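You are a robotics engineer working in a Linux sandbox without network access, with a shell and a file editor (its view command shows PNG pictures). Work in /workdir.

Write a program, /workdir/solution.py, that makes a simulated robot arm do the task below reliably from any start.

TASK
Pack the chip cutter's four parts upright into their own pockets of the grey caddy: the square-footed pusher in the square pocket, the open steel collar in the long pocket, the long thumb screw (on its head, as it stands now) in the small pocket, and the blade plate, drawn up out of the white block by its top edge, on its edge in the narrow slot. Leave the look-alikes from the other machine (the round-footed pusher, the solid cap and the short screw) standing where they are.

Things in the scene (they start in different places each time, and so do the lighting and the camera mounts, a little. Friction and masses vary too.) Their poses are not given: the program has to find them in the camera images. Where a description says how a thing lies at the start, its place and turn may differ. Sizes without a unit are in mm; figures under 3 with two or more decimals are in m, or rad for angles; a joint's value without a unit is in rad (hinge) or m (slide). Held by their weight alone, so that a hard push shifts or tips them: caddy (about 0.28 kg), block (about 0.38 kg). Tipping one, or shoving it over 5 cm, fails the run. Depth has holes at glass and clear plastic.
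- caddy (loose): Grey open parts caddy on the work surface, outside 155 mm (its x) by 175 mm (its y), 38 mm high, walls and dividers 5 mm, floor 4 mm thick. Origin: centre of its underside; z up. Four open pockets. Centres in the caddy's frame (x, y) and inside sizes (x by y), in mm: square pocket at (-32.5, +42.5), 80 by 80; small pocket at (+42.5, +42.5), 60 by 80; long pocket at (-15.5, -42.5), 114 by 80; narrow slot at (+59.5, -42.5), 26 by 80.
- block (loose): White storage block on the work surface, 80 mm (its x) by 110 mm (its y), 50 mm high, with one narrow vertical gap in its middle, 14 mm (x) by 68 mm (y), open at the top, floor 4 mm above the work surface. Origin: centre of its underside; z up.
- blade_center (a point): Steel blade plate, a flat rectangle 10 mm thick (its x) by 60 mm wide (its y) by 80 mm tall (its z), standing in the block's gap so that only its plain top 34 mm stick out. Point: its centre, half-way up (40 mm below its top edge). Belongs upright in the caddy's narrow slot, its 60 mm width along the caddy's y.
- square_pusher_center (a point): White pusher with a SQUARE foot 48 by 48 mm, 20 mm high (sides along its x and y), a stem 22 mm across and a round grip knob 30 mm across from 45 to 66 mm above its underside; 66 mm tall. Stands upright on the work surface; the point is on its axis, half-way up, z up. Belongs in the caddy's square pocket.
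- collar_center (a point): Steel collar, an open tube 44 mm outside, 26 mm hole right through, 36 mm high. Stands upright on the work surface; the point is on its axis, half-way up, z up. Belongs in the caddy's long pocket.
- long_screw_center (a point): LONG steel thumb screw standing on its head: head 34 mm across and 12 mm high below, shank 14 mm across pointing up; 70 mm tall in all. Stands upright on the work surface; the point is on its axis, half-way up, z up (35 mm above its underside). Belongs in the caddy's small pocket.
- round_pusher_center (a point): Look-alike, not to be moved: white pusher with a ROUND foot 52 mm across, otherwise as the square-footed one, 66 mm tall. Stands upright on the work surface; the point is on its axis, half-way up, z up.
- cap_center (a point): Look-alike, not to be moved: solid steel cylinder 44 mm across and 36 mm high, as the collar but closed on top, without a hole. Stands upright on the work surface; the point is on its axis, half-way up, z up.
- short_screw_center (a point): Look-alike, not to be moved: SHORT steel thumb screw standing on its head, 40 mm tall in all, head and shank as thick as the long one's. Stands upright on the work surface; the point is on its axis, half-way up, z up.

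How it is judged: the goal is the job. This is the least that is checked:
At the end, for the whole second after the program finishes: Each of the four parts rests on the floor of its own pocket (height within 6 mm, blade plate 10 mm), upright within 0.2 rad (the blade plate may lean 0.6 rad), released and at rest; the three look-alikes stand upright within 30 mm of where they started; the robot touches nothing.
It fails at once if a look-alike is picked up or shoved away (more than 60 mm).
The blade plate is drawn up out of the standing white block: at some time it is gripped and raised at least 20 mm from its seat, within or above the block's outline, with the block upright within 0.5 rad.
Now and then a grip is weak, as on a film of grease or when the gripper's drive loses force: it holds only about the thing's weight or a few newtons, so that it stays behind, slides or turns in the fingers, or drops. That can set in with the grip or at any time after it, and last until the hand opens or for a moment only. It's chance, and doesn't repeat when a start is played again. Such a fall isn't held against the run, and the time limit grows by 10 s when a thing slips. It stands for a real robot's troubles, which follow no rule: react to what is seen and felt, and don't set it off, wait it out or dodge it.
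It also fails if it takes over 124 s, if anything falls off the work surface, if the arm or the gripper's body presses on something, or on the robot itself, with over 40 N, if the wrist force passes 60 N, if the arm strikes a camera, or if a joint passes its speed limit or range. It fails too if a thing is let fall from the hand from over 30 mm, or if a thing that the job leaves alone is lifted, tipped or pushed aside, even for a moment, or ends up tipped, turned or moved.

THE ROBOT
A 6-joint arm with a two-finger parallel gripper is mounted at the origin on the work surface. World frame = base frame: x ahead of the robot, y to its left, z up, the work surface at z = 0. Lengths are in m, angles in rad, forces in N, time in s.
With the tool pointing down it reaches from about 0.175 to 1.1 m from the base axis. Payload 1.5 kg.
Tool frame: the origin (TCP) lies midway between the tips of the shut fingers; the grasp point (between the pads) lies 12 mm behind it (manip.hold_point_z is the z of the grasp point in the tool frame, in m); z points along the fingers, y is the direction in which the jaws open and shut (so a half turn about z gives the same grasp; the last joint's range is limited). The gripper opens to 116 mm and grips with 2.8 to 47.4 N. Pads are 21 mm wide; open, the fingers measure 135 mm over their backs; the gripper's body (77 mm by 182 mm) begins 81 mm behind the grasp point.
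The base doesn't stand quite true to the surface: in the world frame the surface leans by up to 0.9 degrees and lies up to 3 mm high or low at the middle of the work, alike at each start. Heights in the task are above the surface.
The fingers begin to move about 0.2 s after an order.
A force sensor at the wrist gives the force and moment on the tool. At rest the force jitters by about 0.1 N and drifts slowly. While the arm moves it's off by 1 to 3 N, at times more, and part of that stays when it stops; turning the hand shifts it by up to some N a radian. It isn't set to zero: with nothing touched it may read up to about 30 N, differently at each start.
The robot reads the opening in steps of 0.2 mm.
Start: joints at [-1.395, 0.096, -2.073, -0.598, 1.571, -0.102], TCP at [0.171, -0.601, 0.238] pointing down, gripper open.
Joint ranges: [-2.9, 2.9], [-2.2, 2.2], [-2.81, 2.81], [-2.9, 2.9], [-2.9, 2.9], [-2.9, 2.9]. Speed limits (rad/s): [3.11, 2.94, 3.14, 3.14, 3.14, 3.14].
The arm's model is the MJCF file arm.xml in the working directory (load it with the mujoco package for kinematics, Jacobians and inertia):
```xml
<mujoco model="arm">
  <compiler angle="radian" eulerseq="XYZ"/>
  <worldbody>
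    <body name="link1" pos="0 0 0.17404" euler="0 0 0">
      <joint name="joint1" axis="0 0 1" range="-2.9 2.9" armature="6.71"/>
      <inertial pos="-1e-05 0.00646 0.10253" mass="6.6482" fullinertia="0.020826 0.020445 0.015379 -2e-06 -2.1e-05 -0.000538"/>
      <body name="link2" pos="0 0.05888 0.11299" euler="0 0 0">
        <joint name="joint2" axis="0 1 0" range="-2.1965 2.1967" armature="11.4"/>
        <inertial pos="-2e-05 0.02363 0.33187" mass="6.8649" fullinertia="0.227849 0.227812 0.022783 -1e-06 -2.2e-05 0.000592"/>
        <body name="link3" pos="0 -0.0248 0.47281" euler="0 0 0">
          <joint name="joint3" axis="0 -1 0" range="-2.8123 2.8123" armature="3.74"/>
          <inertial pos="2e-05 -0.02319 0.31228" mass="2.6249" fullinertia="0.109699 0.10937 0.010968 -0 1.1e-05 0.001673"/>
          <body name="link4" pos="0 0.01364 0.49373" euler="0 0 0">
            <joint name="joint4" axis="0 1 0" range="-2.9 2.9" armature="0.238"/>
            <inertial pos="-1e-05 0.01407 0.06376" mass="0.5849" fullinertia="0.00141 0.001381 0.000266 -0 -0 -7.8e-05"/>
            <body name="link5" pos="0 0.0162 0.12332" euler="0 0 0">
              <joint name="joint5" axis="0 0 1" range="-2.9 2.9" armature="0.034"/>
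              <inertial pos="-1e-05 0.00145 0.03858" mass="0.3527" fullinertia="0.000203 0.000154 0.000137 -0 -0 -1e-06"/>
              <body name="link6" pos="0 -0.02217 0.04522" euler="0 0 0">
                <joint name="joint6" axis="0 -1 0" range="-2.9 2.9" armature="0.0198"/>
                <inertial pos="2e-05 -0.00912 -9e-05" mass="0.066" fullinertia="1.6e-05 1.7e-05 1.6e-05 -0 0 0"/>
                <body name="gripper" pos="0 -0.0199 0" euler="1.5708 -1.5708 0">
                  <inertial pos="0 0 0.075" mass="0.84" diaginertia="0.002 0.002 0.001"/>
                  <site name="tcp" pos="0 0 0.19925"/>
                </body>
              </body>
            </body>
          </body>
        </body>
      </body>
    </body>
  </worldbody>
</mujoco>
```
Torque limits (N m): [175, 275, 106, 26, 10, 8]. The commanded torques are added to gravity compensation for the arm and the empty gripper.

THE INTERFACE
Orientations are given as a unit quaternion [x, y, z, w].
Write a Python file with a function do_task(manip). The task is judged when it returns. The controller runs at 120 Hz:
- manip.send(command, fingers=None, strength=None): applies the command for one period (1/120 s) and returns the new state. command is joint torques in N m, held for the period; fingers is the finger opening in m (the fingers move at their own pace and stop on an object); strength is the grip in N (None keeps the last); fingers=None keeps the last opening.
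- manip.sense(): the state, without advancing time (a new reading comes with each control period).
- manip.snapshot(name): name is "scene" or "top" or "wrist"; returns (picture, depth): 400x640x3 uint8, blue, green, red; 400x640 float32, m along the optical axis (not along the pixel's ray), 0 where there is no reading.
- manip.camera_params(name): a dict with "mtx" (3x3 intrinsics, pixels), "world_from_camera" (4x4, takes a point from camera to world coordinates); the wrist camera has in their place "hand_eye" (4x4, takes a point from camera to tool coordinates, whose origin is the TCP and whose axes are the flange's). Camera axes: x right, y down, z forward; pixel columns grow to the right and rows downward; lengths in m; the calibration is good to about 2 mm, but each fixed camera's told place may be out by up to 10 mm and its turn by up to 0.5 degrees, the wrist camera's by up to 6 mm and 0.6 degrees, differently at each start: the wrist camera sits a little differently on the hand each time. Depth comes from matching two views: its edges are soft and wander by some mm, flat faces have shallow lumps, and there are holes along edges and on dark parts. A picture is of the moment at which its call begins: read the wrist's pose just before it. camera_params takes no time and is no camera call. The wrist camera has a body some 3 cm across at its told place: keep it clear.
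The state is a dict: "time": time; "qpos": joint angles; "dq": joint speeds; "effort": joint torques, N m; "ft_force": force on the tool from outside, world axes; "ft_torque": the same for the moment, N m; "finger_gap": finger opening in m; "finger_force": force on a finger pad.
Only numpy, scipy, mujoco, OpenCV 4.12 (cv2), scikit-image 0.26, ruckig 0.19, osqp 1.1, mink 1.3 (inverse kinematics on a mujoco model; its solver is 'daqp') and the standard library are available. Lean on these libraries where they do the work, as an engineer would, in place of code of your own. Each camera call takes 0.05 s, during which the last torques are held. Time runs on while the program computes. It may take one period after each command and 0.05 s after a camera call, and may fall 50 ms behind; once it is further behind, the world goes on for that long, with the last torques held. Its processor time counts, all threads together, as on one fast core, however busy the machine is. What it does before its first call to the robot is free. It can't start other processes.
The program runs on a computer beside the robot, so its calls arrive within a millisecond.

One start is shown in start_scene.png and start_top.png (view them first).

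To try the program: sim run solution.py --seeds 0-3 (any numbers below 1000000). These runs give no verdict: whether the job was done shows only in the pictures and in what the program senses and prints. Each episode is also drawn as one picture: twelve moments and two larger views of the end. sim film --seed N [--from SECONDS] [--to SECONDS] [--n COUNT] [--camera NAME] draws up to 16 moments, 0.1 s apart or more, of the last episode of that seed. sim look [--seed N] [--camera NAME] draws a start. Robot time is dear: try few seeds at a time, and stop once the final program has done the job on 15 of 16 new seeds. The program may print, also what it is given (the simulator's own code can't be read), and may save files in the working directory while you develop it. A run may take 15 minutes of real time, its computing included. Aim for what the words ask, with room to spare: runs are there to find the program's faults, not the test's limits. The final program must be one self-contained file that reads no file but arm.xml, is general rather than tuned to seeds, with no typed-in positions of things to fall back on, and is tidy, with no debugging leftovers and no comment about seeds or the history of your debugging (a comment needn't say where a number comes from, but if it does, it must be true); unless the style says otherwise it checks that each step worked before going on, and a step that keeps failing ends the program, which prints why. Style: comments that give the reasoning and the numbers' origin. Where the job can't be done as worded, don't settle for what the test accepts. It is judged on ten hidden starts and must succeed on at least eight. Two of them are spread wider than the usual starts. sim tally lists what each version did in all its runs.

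View /workdir/start_scene.png

View /workdir/start_top.png

```bash
cd /workdir; ls -la; cat arm.xml; sim --help; nproc; python -V
```

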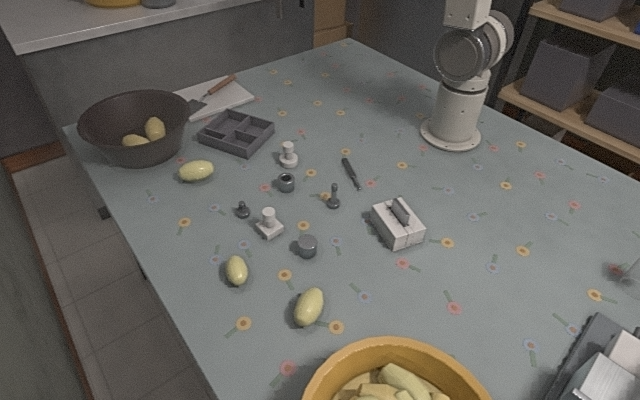

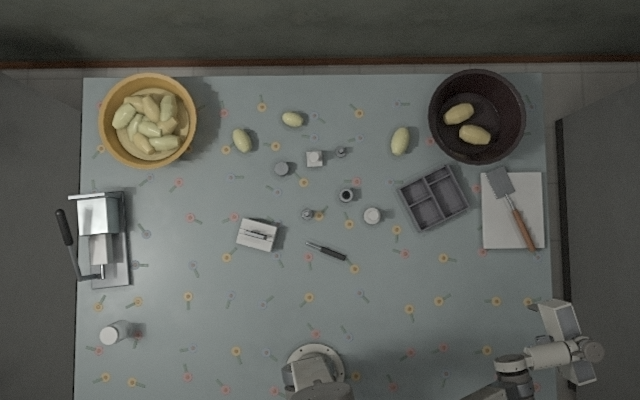

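```text
total 708
drwxr-xr-x  3 agent agent   4096 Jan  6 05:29 .
drwxr-xr-x 23 root  root    4096 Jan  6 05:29 ..
-rw-r--r--  1 agent agent   2090 Jan  1  1970 arm.xml
drwxr-xr-x  2 agent agent   4096 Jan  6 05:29 pics
-rw-r--r--  1 agent agent 383814 Jan  1  1970 start_scene.png
-rw-r--r--  1 agent agent 323488 Jan  1  1970 start_top.png
<mujoco model="arm">
  <compiler angle="radian" eulerseq="XYZ"/>
  <worldbody>
    <body name="link1" pos="0 0 0.17404" euler="0 0 0">
      <joint name="joint1" axis="0 0 1" range="-2.9 2.9" armature="6.71"/>
      <inertial pos="-1e-05 0.00646 0.10253" mass="6.6482" fullinertia="0.020826 0.020445 0.015379 -2e-06 -2.1e-05 -0.000538"/>
      <body name="link2" pos="0 0.05888 0.11299" euler="0 0 0">
        <joint name="joint2" axis="0 1 0" range="-2.1965 2.1967" armature="11.4"/>
        <inertial pos="-2e-05 0.02363 0.33187" mass="6.8649" fullinertia="0.227849 0.227812 0.022783 -1e-06 -2.2e-05 0.000592"/>
        <body name="link3" pos="0 -0.0248 0.47281" euler="0 0 0">
          <joint name="joint3" axis="0 -1 0" range="-2.8123 2.8123" armature="3.74"/>
          <inertial pos="2e-05 -0.02319 0.31228" mass="2.6249" fullinertia="0.109699 0.10937 0.010968 -0 1.1e-05 0.001673"/>
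          <body name="link4" pos="0 0.01364 0.49373" euler="0 0 0">
            <joint name="joint4" axis="0 1 0" range="-2.9 2.9" armature="0.238"/>
            <inertial pos="-1e-05 0.01407 0.06376" mass="0.5849" fullinertia="0.00141 0.001381 0.000266 -0 -0 -7.8e-05"/>
            <body name="link5" pos="0 0.0162 0.12332" euler="0 0 0">
              <joint name="joint5" axis="0 0 1" range="-2.9 2.9" armature="0.034"/>
              <inertial pos="-1e-05 0.00145 0.03858" mass="0.3527" fullinertia="0.000203 0.000154 0.000137 -0 -0 -1e-06"/>
              <body name="link6" pos="0 -0.02217 0.04522" euler="0 0 0">
                <joint name="joint6" axis="0 -1 0" range="-2.9 2.9" armature="0.0198"/>
                <inertial pos="2e-05 -0.00912 -9e-05" mass="0.066" fullinertia="1.6e-05 1.7e-05 1.6e-05 -0 0 0"/>
                <body name="gripper" pos="0 -0.0199 0" euler="1.5708 -1.5708 0">
                  <inertial pos="0 0 0.075" mass="0.84" diaginertia="0.002 0.002 0.001"/>
                  <site name="tcp" pos="0 0 0.19925"/>
                </body>
              </body>
            </body>
          </body>
        </body>
      </body>
    </body>
  </worldbody>
</mujoco>usage: sim [-h] {run,look,film,tally} ...

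positional arguments:
  {run,look,film,tally}

options:
  -h, --help            show this help message and exit
4
Python 3.13.15
```

```bash
cd /workdir; sim run --help; sim look --help; sim film --help; for s in 1 2 3 4 5 6; do sim look --seed $s --camera top; done; ls pics
```

```text
usage: sim run [-h] [--seeds SEEDS] [--film] program

positional arguments:
  program

options:
  -h, --help     show this help message and exit
  --seeds SEEDS
  --film
usage: sim look [-h] [--seed SEED] [--camera CAMERA]

options:
  -h, --help       show this help message and exit
  --seed SEED
  --camera CAMERA
usage: sim film [-h] [--seed SEED] [--from START] [--to STOP] [--n N]
                [--camera CAMERA]

options:
  -h, --help       show this help message and exit
  --seed SEED
  --from START
  --to STOP
  --n N
  --camera CAMERA
picture: /workdir/pics/look_1.png
picture: /workdir/pics/look_2.png
picture: /workdir/pics/look_3.png
picture: /workdir/pics/look_4.png
picture: /workdir/pics/look_5.png
picture: /workdir/pics/look_6.png
look_1.png
look_2.png
look_3.png
look_4.png
look_5.png
look_6.png
```

```bash
cd /workdir; python -c "
import cv2,numpy as np
I=[cv2.imread(f'pics/look_{i}.png') for i in range(1,7)]
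print(I[0].shape)
cv2.imwrite('pics/m.png',np.vstack([np.hstack(I[i:i+2]) for i in (0,2,4)]))"
```

View /workdir/pics/m.png

```text
(400, 640, 3)
```

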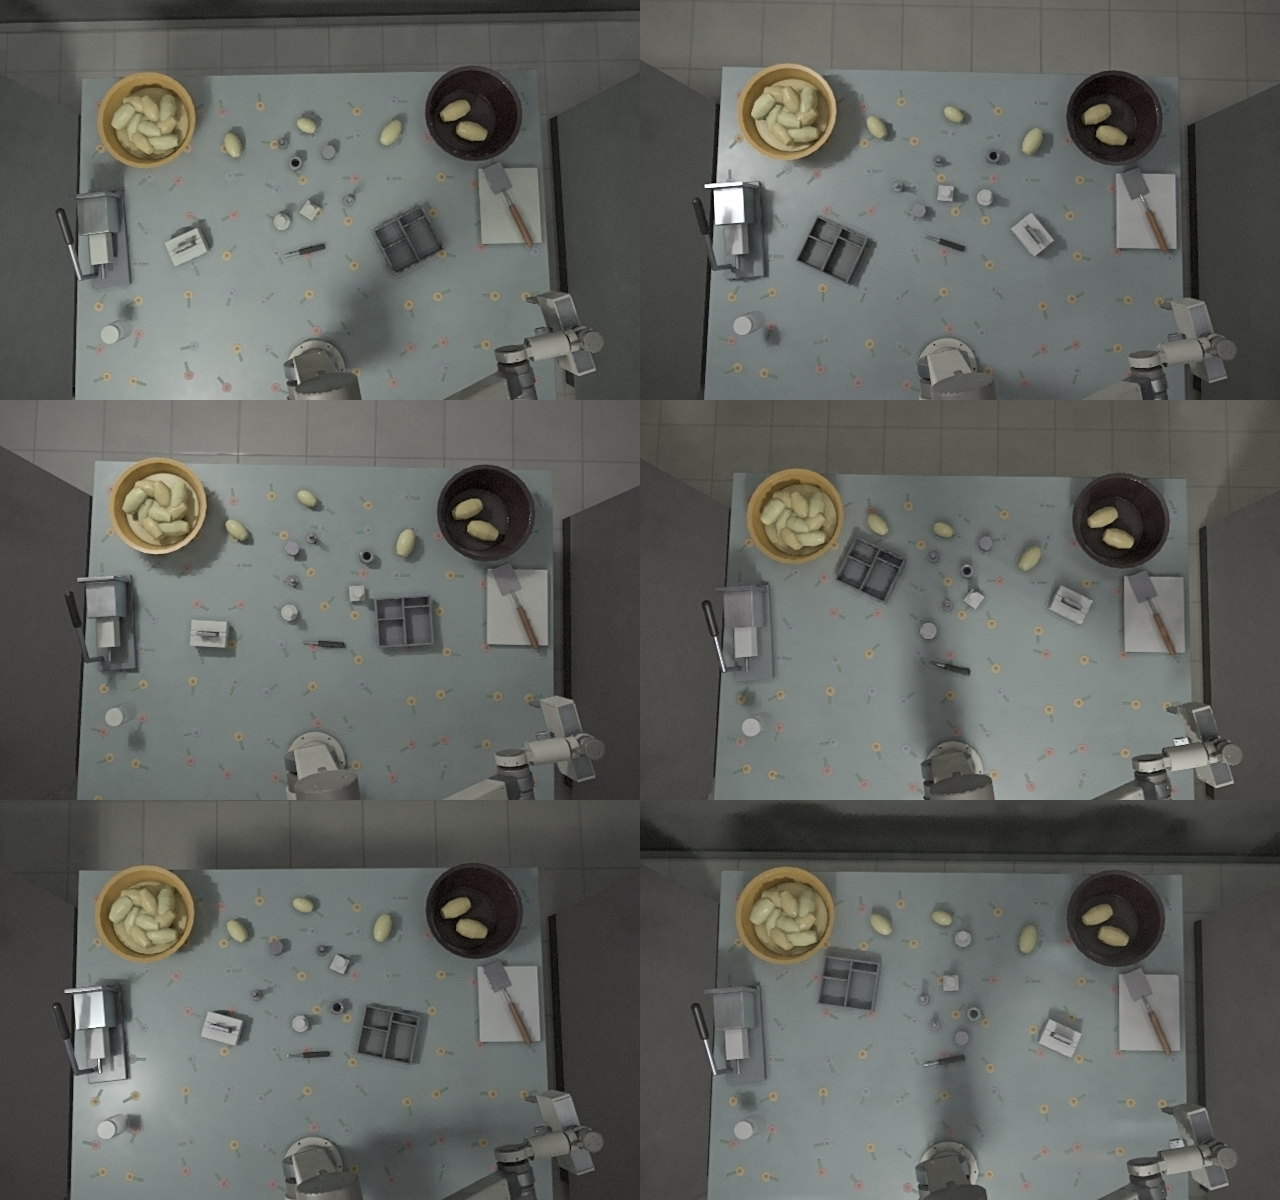

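```bash
cd /workdir; mkdir -p data; cat > p0.py <<'E'
import numpy as np, pickle
def do_task(manip):
    out={}
    print(manip.sense(), manip.hold_point_z, [a for a in dir(manip) if not a.startswith('_')])
    for n in ('top','scene','wrist'):
        p=manip.camera_params(n); print(n,p)
        out[n]=(manip.snapshot(n),p)
    print(manip.sense())
    pickle.dump(out,open('data/p0.pkl','wb'))
E
sim run p0.py --seeds 1; python -c "
import pickle,cv2,numpy as np
o=pickle.load(open('data/p0.pkl','rb'))
R=[]
for n in o:
    (im,d),p=o[n]
    v=d[d>0]; lo,hi=np.percentile(v,[2,90]); print(lo,hi)
    c=cv2.applyColorMap(np.uint8(np.clip((d-lo)/(hi-lo),0,1)*255),cv2.COLORMAP_TURBO); c[d==0]=0
    R.append(np.hstack([im,c]))
cv2.imwrite('pics/m.png',np.vstack(R))"
```

View /workdir/pics/m.png

```text
seed 1: ran (1.45 s)
  peaks (forces smoothed over 0.04 s; joint_speed as a share of its limit): {'wrist_N': 0.04, 'joint_speed': 0.0}
  printed:
    {'time': 0.0, 'qpos': array([-1.39549915,  0.09603249, -2.07382135, -0.59747747,  1.57080568,
           -0.10249377]), 'dq': array([-1.55347215e-04,  1.61731661e-04, -7.13591144e-04, -4.26993999e-05,
            8.92576220e-04,  6.86410004e-04]), 'effort': array([ 6.20900946e-02, -2.09444754e+01,  1.62274961e+01, -2.36484755e+00,
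            6.19982511e-03,  1.02457571e-02]), 'ft_force': array([ 1.03428831, -7.30726048, -3.22215078]), 'ft_torque': array([0.0288755 , 0.00246878, 0.02367772]), 'finger_force': 0.0, 'finger_gap': 0.1161} -0.0115 ['MotionError', 'camera_params', 'hold_point_z', 'send', 'sense', 'snapshot']
    top {'mtx': array([[513.1522585 ,   0.        , 319.84458409],
           [  0.        , 513.1522585 , 191.26471518],
           [  0.        ,   0.        ,   1.        ]]), 'world_from_camera': array([[-0.0199895 , -0.99554805,  0.09211131,  0.3971806 ],
           [-0.99978185,  0.01934609, -0.00787281,  0.00394198],
           [ 0.00605577, -0.09224859, -0.99571759,  1.63938788],
           [ 0.        ,  0.        ,  0.        ,  1.        ]])}
    scene {'mtx': array([[405.71847743,   0.        , 312.98091845],
           [  0.        , 405.71847743, 188.57393833],
           [  0.        ,   0.        ,   1.        ]]), 'world_from_camera': array([[-0.78249845,  0.42167709, -0.45813166,  0.9834338 ],
           [ 0.62263292,  0.52407161, -0.58109998,  0.55336218],
           [-0.00494275, -0.73995769, -0.67263526,  0.68712473],
           [ 0.        ,  0.        ,  0.        ,  1.        ]])}
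    wrist {'mtx': array([[285.57799537,   0.        , 319.36268216],
           [  0.        , 285.57799537, 197.12582969],
           [  0.        ,   0.        ,   1.        ]]), 'hand_eye': array([[ 2.35131924e-04, -9.69914752e-01, -2.43444693e-01,
             7.28097758e-02],
           [ 9.99999840e-01,  1.02729753e-04,  5.56564948e-04,
             3.98461568e-03],
           [-5.14811540e-04, -2.43444785e-01,  9.69914621e-01,
            -1.79018374e-01],
           [ 0.00000000e+00,  0.00000000e+00,  0.00000000e+00,
             1.00000000e+00]])}
    {'time': 0.15, 'qpos': array([-1.39551566,  0.09603201, -2.07382631, -0.59747726,  1.57079925,
           -0.10247364]), 'dq': array([-0.00088438, -0.00087689, -0.00021651, -0.00038834,  0.00028631,
            0.00078907]), 'effort': array([ 6.39832124e-02, -2.10288166e+01,  1.63371492e+01, -2.40113864e+00,
           -1.04771202e-05, -9.42307005e-04]), 'ft_force': array([ 1.1161226 , -7.34286831, -3.19466154]), 'ft_torque': array([ 0.01061305, -0.00458251,  0.00054418]), 'finger_force': 0.0, 'finger_gap': 0.1161}
1 run
1.1323150157928468 2.466162180900574
0.5978855514526367 1.8449284076690677
0.058312791362404824 1.0273048162460328
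```

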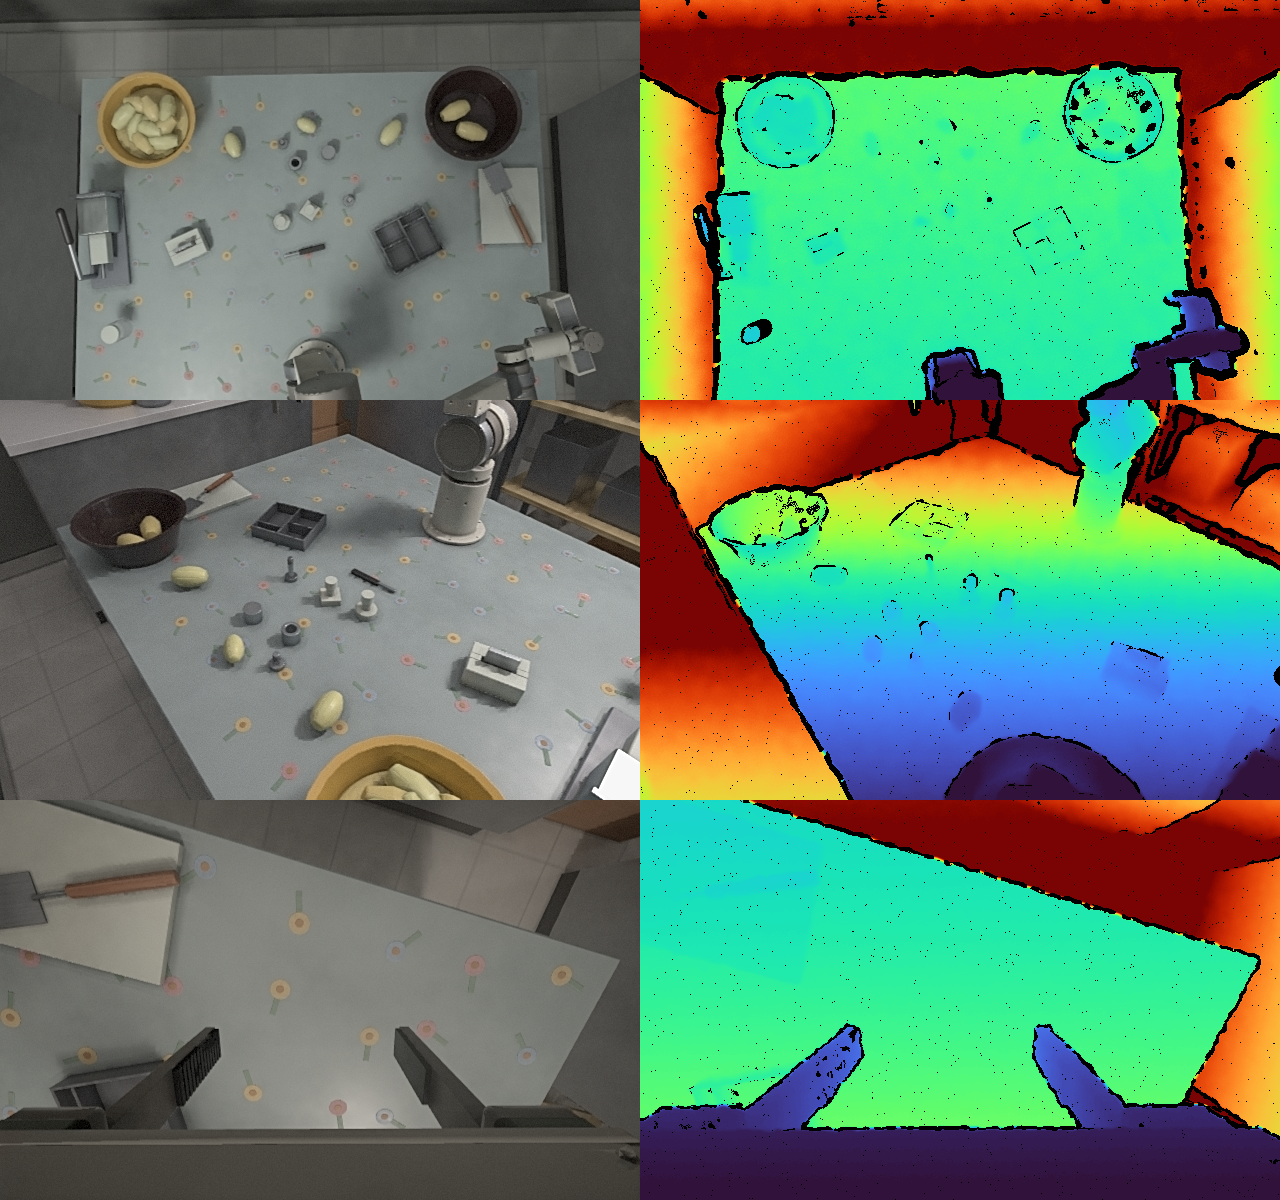

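```bash
cd /workdir; cat > p1.py <<'E'
import numpy as np, pickle, mujoco, time
from ruckig import Ruckig, InputParameter, Trajectory
from scipy.spatial.transform import Rotation as Rot
DT=1/120
def down(yaw):
    c,s=np.cos(yaw),np.sin(yaw)
    return np.array([[c,s,0],[s,-c,0],[0,0,-1.]])
class Arm:
    def __init__(s,manip):
        s.m=mujoco.MjModel.from_xml_path('arm.xml'); s.d=mujoco.MjData(s.m); s.m.opt.gravity[:]=0
        s.io=manip; s.s=manip.sense(); s.q=s.s['qpos'].copy(); s.I=np.zeros(6); s.log=[]
    def fk(s,q):
        s.d.qpos[:]=q; mujoco.mj_kinematics(s.m,s.d); T=np.eye(4); T[:3,3]=s.d.site_xpos[0]; T[:3,:3]=s.d.site_xmat[0].reshape(3,3); return T
    def ik(s,p,R,q):
        q=q.copy(); J=np.zeros((6,6))
        for i in range(100):
            T=s.fk(q); e=np.r_[p-T[:3,3],Rot.from_matrix(R@T[:3,:3].T).as_rotvec()]
            if np.abs(e).max()<1e-6: break
            mujoco.mj_comPos(s.m,s.d); mujoco.mj_jacSite(s.m,s.d,J[:3],J[3:],0)
            dq=np.linalg.solve(J,e); q+=dq/max(1,np.abs(dq).max()/.3)
        return q
    def tick(s,v=np.zeros(6),a=np.zeros(6),**k):
        q,dq=s.s['qpos'],s.s['dq']; d=s.d
        d.qpos[:]=q; d.qvel[:]=dq; mujoco.mj_forward(s.m,d); M=np.zeros((6,6)); mujoco.mj_fullM(s.m,M,d.qM) if hasattr(d,'qM') and OLD else mujoco.mj_fullM(s.m,d,M)
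        w=25.; e=s.q-q
        s.I+=M@(w**3*.15*e)*DT
        tau=M@(a+w*w*e+1.6*w*(v-dq))+d.qfrc_bias+s.I
        s.log.append(np.r_[s.s['time'],s.q,q,v,dq,a,tau,s.s['ft_force'],s.s['ft_torque'],s.s['finger_gap'],s.s['finger_force'],s.s['effort']])
        s.s=s.io.send(tau,**k)
    def movej(s,q):
        i=InputParameter(6); i.current_position=s.q; i.target_position=q
        i.max_velocity=[1.2,1.2,1.2,1.5,1.5,2]; i.max_acceleration=[3,3,3,5,5,6]; i.max_jerk=[20]*6
        t=Trajectory(6); Ruckig(6).calculate(i,t)
        for k in range(int(t.duration/DT)+2):
            p,v,a=map(np.array,t.at_time(min(k*DT,t.duration))); s.q=p; s.tick(v,a)
    def wait(s,T,**k):
        for i in range(int(T/DT)): s.tick(**k)
OLD=True
def do_task(manip):
    global OLD
    A=Arm(manip)
    try: mujoco.mj_fullM(A.m,np.zeros((6,6)),A.d.qM)
    except Exception as e: OLD=False
    print(mujoco.__version__,OLD,A.fk(A.q))
    out={'views':[]}
    for n in ('top','scene'): out[n]=(manip.snapshot(n),manip.camera_params(n))
    out['wp']=manip.camera_params('wrist')
    A.s=manip.sense()
    V=[(.5,-.3,.22,0),(.5,-.3,.14,0),(.5,0,.2,0),(.6,0,.14,0),(.6,0,.14,1.5),(.6,0,.14,-1.5),(.6,0,.14,-.0),(.5,0,.12,0),(.5,.3,.2,0),(.5,.3,.13,0)]
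    for x,y,z,yaw in V:
        q=A.ik(np.array([x,y,z]),down(yaw),A.q); print(q.round(2))
        A.movej(q); A.wait(.5)
        T=A.fk(A.s['qpos']); out['views'].append((T,manip.snapshot('wrist'),A.s['finger_gap'])); A.s=manip.sense()
    for g in (0.06,0.0,0.116):
        A.wait(1.5,fingers=g,strength=30); T=A.fk(A.s['qpos']); out['views'].append((T,manip.snapshot('wrist'),A.s['finger_gap'])); A.s=manip.sense()
    q0=A.s['qpos']; t0=A.s['time']; t=time.process_time()
    while time.process_time()-t<1: pass
    A.tick(); print(A.s['time']-t0,A.s['qpos']-q0); A.wait(.5)
    out['log']=np.array(A.log)
    pickle.dump(out,open('data/p1.pkl','wb'))
E
sim run p1.py --seeds 1; python -c "import matplotlib; print(matplotlib.__version__)"
```

```text
seed 1: ran (24.32 s, 1.15 s of it while the program computed)
  peaks (forces smoothed over 0.04 s; joint_speed as a share of its limit): {'wrist_N': 1.95, 'joint_speed': 0.68}
  printed:
    3.10.0 False [[ 2.74228200e-01 -9.61664612e-01 -2.62821422e-04  1.71289702e-01]
     [-9.61663365e-01 -2.74228271e-01  1.55846799e-03 -6.00580287e-01]
     [-1.57079658e-03 -1.74630139e-04 -9.99998751e-01  2.37678743e-01]
     [ 0.00000000e+00  0.00000000e+00  0.00000000e+00  1.00000000e+00]]
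    [-0.65  0.04 -2.18 -0.65  1.57 -0.65]
    [-0.65  0.18 -2.24 -0.85  1.57 -0.65]
    [-0.13 -0.11 -2.38 -0.69  1.57 -0.13]
    [-0.11  0.21 -2.2  -0.84  1.57 -0.11]
    [-0.11  0.21 -2.2  -0.84  1.57 -1.61]
    [-0.11  0.21 -2.2  -0.84  1.57  1.39]
    [-0.11  0.21 -2.2  -0.84  1.57 -0.11]
    [-0.13  0.07 -2.43 -0.94  1.57 -0.13]
    [ 0.43  0.07 -2.2  -0.7   1.57  0.43]
    [ 0.43  0.2  -2.24 -0.88  1.57  0.43]
    1.1584000000000003 [ 1.66386796e-05 -1.86223204e-05 -1.37043548e-05  1.31982508e-05
     -6.02072761e-06  2.71497000e-05]
seed 1 drawn, picture: /workdir/pics/film_2_1.png
1 run
Traceback (most recent call last):
  File "<string>", line 1, in <module>
    import matplotlib; print(matplotlib.__version__)
    ^^^^^^^^^^^^^^^^^
ModuleNotFoundError: No module named 'matplotlib'
```

```bash
cd /workdir; cat > v.py <<'E'
import pickle,cv2,numpy as np
def cloud(d,K,T):
    v,u=np.indices(d.shape); P=np.dstack([(u-K[0,2])/K[0,0]*d,(v-K[1,2])/K[1,1]*d,d]); return P@T[:3,:3].T+T[:3,3]
def col(z,lo,hi,bad=None):
    c=cv2.applyColorMap(np.uint8(np.clip((z-lo)/(hi-lo),0,1)*255),cv2.COLORMAP_TURBO)
    if bad is not None: c[bad]=0
    return c
def plot(t,Y,h=160,w=1280,name=''):
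    im=np.full((h,w,3),255,np.uint8); Y=np.array(Y).reshape(len(t),-1); lo,hi=Y.min(),Y.max()+1e-12
    C=[(0,0,255),(0,160,0),(255,0,0),(0,160,200),(200,0,200),(0,0,0)]
    for k in range(Y.shape[1]): cv2.polylines(im,[np.int32(np.c_[(t-t[0])/(t[-1]-t[0])*(w-1),(hi-Y[:,k])/(hi-lo)*(h-1)])],False,C[k%6])
    cv2.putText(im,f'{name} {lo:.4g}..{hi:.4g} t {t[0]:.1f}..{t[-1]:.1f}',(5,14),0,.5,(0,0,0)); im[-1]=0; return im
E
python -c "
from v import *
o=pickle.load(open('data/p1.pkl','rb')); wp=o['wp']
R=[]
for i in (0,1,3,4,7,9):
    T,(im,d),g=o['views'][i]; P=cloud(d,wp['mtx'],T@wp['hand_eye'])
    R.append(np.hstack([im,col(P[...,2],-.01,.08,d==0)]))
cv2.imwrite('pics/m.png',np.vstack(R[:3]));cv2.imwrite('pics/m2.png',np.vstack(R[3:]))
L=o['log'];t=L[:,0]
cv2.imwrite('pics/m3.png',np.vstack([plot(t,L[:,1:7]-L[:,7:13],h=250,name='err'),plot(t,L[:,13:19],name='v'),plot(t,L[:,31:34],name='tau'),plot(t,L[:,34:37],name='tau'),plot(t,L[:,37:40],name='F'),plot(t,L[:,43],name='gap'),plot(t,L[:,44],name='ff')]))
"
```

View /workdir/pics/m.png

View /workdir/pics/m2.png

View /workdir/pics/m3.png

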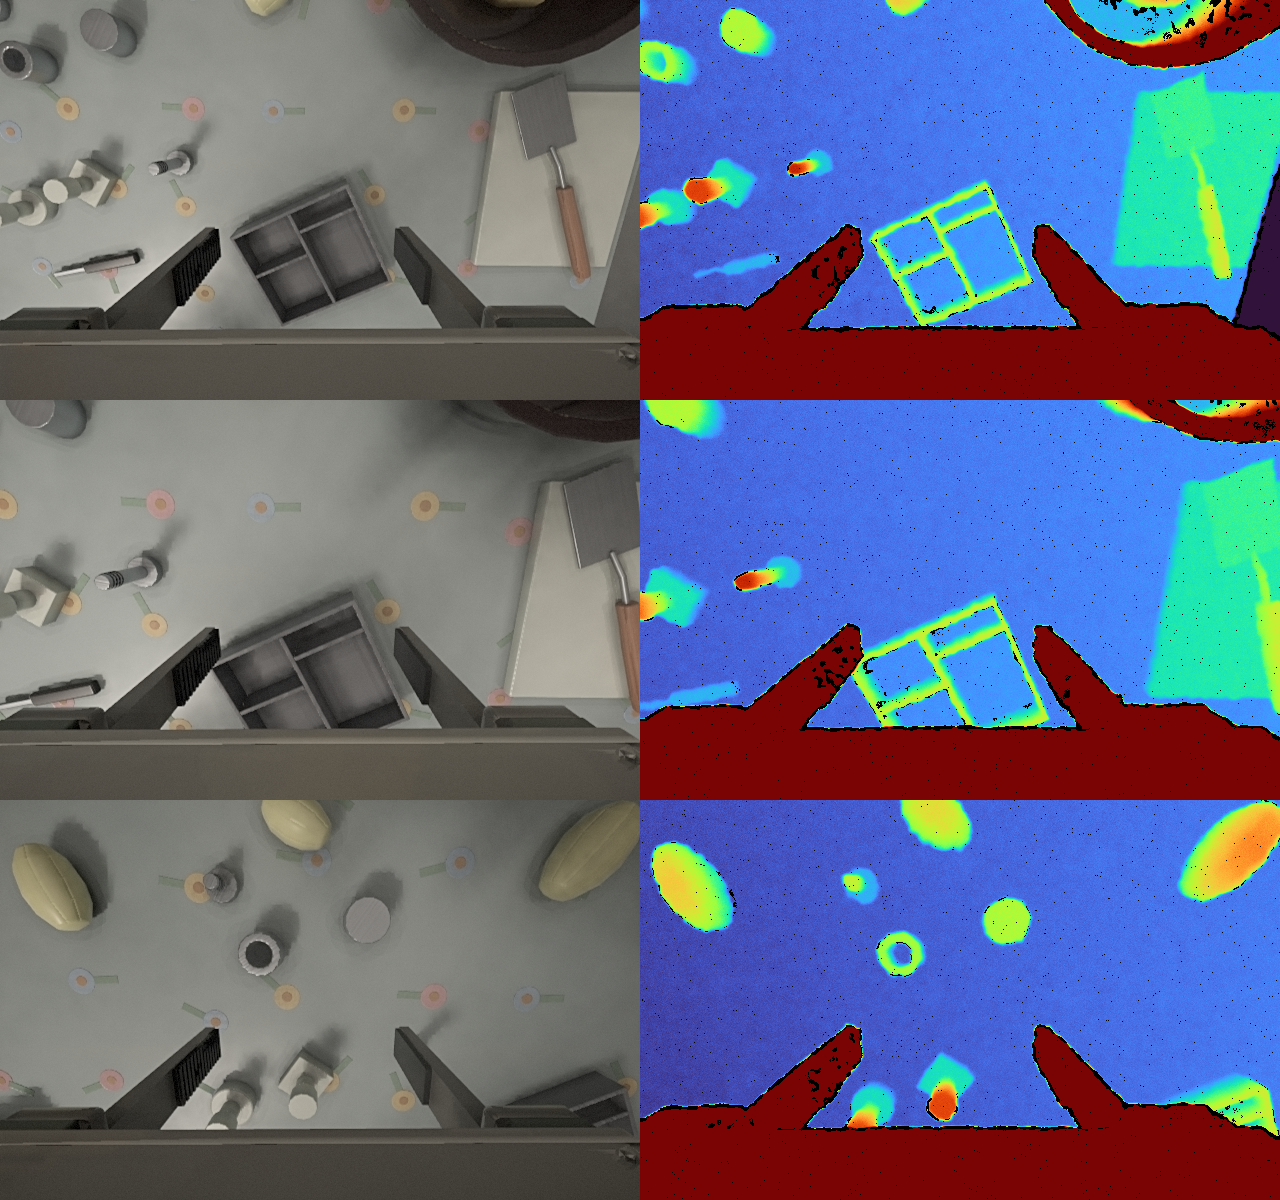

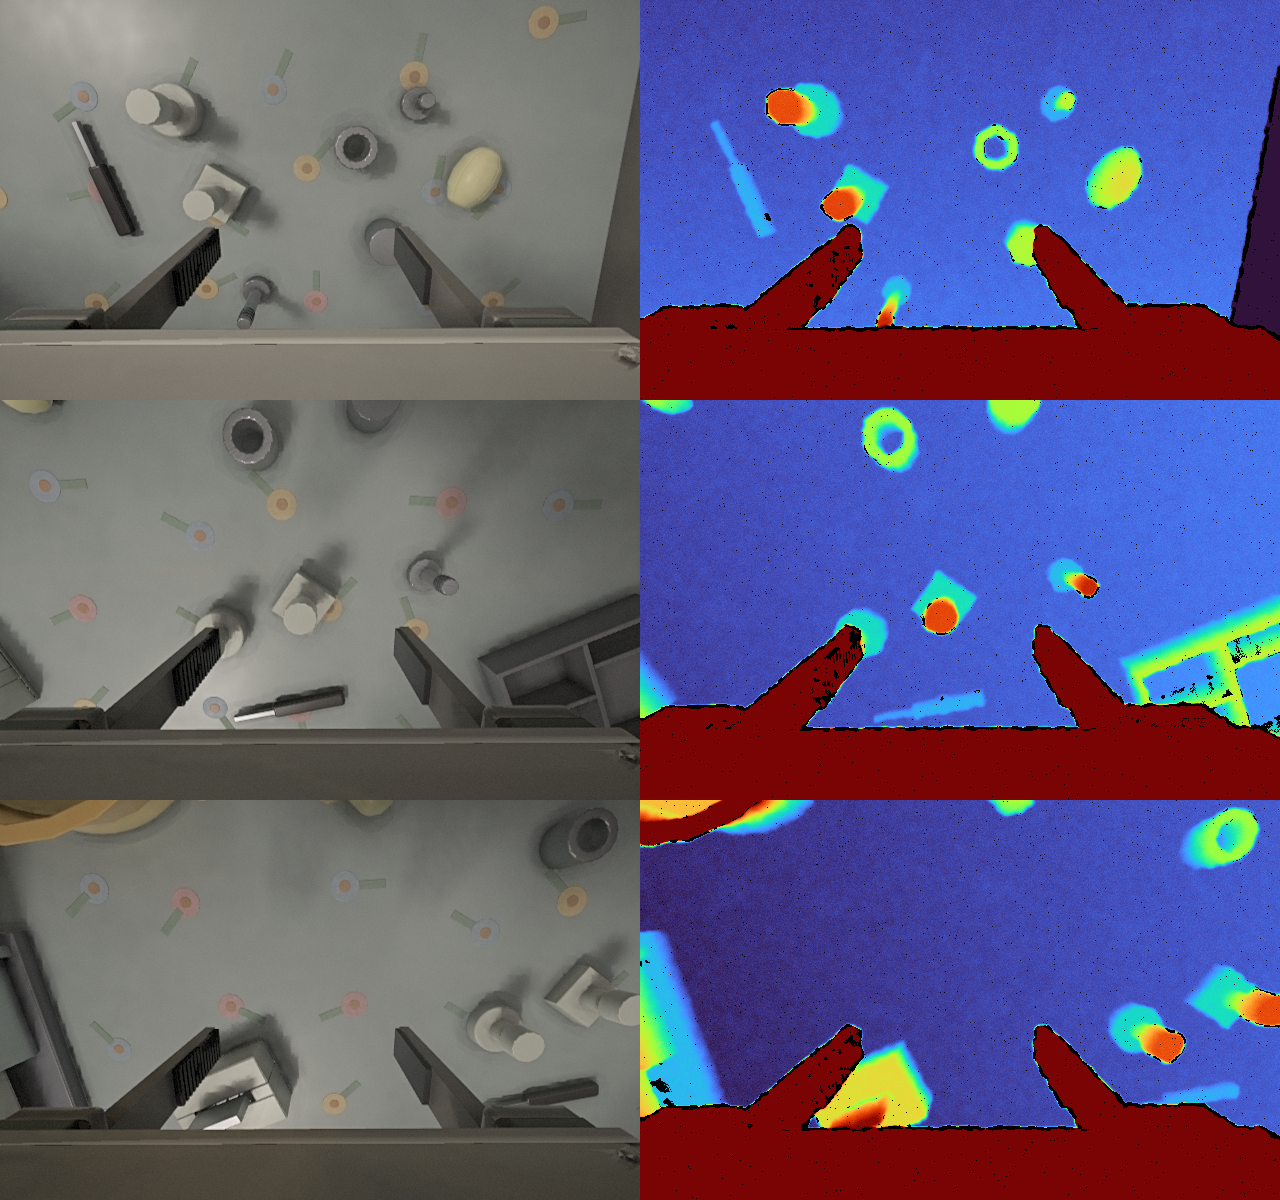

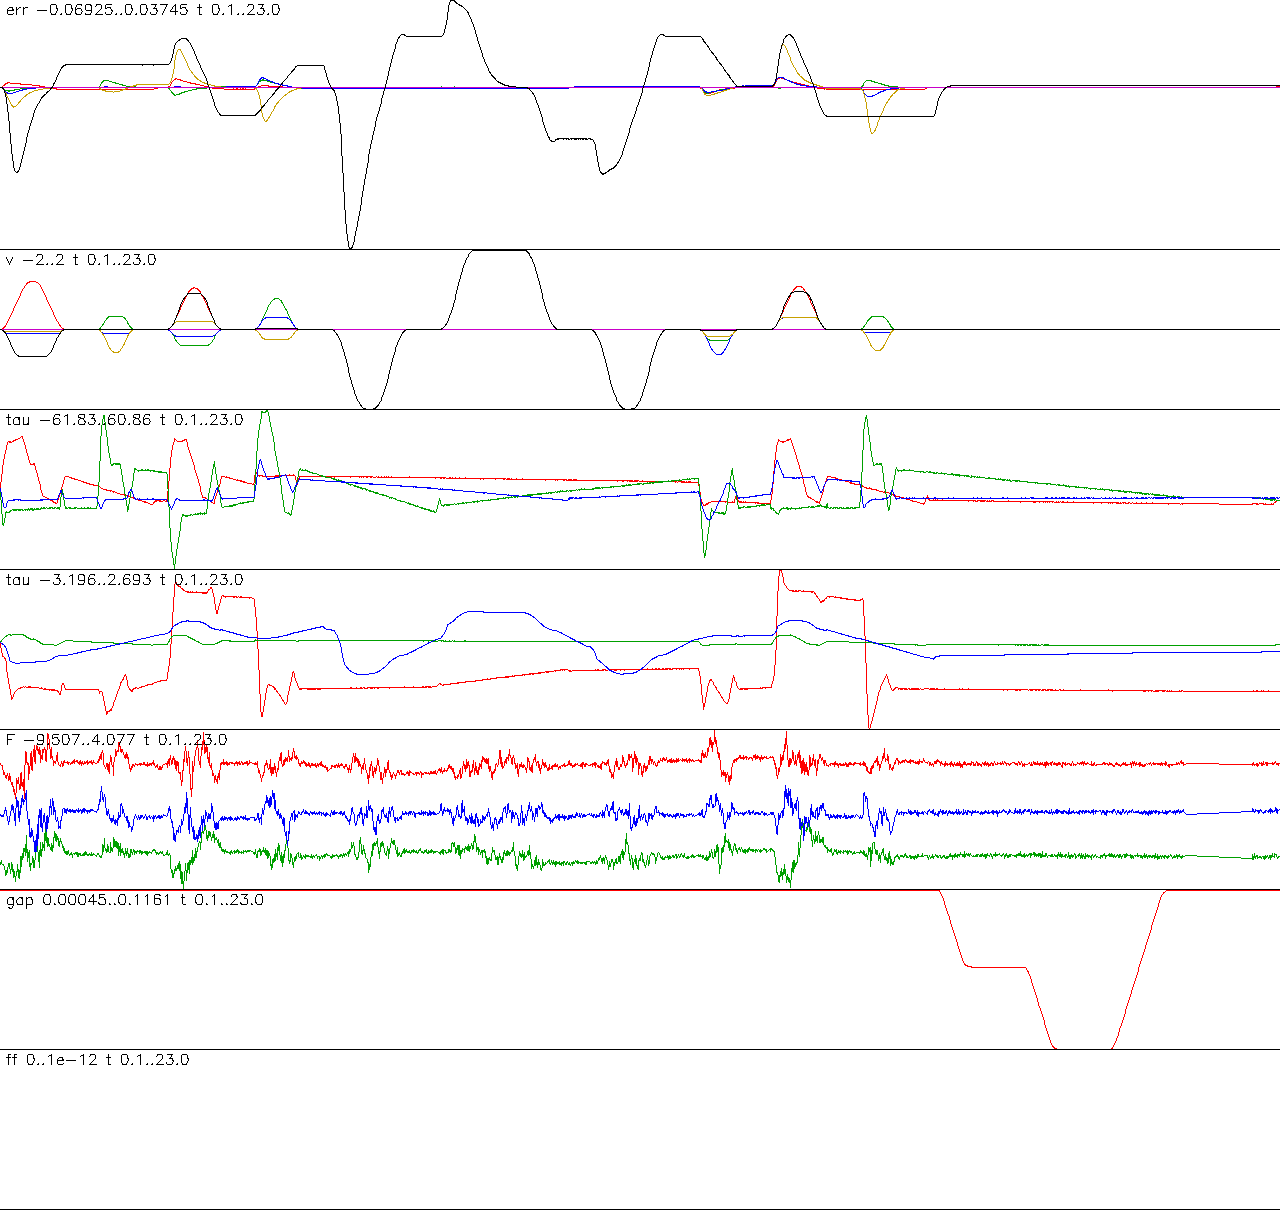

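```bash
cd /workdir; cat > fr.py <<'E'
from v import *
import mujoco,sys
from scipy.signal import savgol_filter
o=pickle.load(open(sys.argv[1],'rb')); L=o['log']
m=mujoco.MjModel.from_xml_path('arm.xml'); d=mujoco.MjData(m)
q=L[:,7:13];dq=L[:,19:25];tau=L[:,31:37];t=L[:,0]
a=savgol_filter(dq,9,2,deriv=1,delta=1/120,axis=0)
R=[];G=[]
for i in range(len(L)):
    d.qpos[:]=q[i];d.qvel[:]=0;mujoco.mj_forward(m,d);g=d.qfrc_bias.copy();G.append(g)
    d.qvel[:]=dq[i];d.qacc[:]=a[i];r=np.zeros(6);mujoco.mj_forward(m,d);d.qacc[:]=a[i];mujoco.mj_rne(m,d,1,r);R.append(tau[i]-(r+m.dof_armature*a[i]-g))
R=np.array(R);G=np.array(G);ims=[]
for j in range(6):
    k=np.abs(dq[:,j])>.02
    if k.sum()>10:
        A=np.c_[np.sign(dq[k,j]),dq[k,j],np.ones(k.sum()),a[k,j]];c=np.linalg.lstsq(A,R[k,j],rcond=None)[0];print(j,c.round(3),(A@c-R[k,j]).std())
    im=np.full((300,420,3),255,np.uint8);x=dq[:,j]/np.abs(dq[:,j]).max();y=R[:,j]/np.abs(R[:,j]).max()
    for u,v in zip(x,y): cv2.circle(im,(int(210+200*u),int(150-140*v)),1,(0,0,0))
    cv2.putText(im,f'{np.abs(dq[:,j]).max():.2f} {np.abs(R[:,j]).max():.2f}',(5,15),0,.5,(0,0,255));ims.append(im)
cv2.imwrite('pics/m3.png',np.vstack([np.hstack(ims[:3]),np.hstack(ims[3:])]))
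print(dq[-100:].std(0),q[-100:].std(0))
E
python fr.py data/p1.pkl
python -c "
from v import *
o=pickle.load(open('data/p1.pkl','rb')); wp=o['wp']
R=[]
for i in (10,11,12):
    T,(im,d),g=o['views'][i]; P=cloud(d,wp['mtx'],wp['hand_eye'])[(d>0)&(d<.22)]
    a=np.full((400,640,3),255,np.uint8)
    for x,y,z in P:
        if abs(y)<.1: 
            a[int(np.clip(350+z*2000,0,399)),int(200+y*2000)]=0
            a[int(np.clip(350+z*2000,0,399)),int(np.clip(500+x*2000,0,639))]=0
    for k in range(0,400,20): a[k+10,::4]=(0,0,255)
    for k in range(0,640,20): a[::4,k]=(0,0,255)
    R.append(np.hstack([im,a]))
cv2.imwrite('pics/m.png',np.vstack(R))
(im,d),p=o['top'];P=cloud(d,p['mtx'],p['world_from_camera'])
a=cv2.resize(col(P[...,2],-.02,.13,d==0),None,fx=2,fy=2,interpolation=0)
(im,d),p=o['scene'];P=cloud(d,p['mtx'],p['world_from_camera'])
cv2.imwrite('pics/m2.png',np.vstack([a,cv2.resize(col(P[...,2],-.02,.13,d==0),None,fx=2,fy=2,interpolation=0)]))
"
```

View /workdir/pics/m.png

View /workdir/pics/m2.png

View /workdir/pics/m3.png

```text
0 [9.855 7.168 0.25  0.025] 0.47477855593444424
1 [15.308 10.144  0.222  0.142] 1.1792037916433955
2 [7.555 5.063 0.06  0.106] 0.3864047811901994
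3 [ 1.735  0.477 -0.     0.008] 0.04431598107632353
5 [0.489 0.327 0.    0.004] 0.005910236875771538
[0.00139098 0.00043176 0.00040219 0.0003995  0.00038665 0.00034515] [7.32465469e-05 1.07897516e-05 9.45728695e-06 1.04784280e-05
 1.03224838e-05 1.05235197e-05]
```

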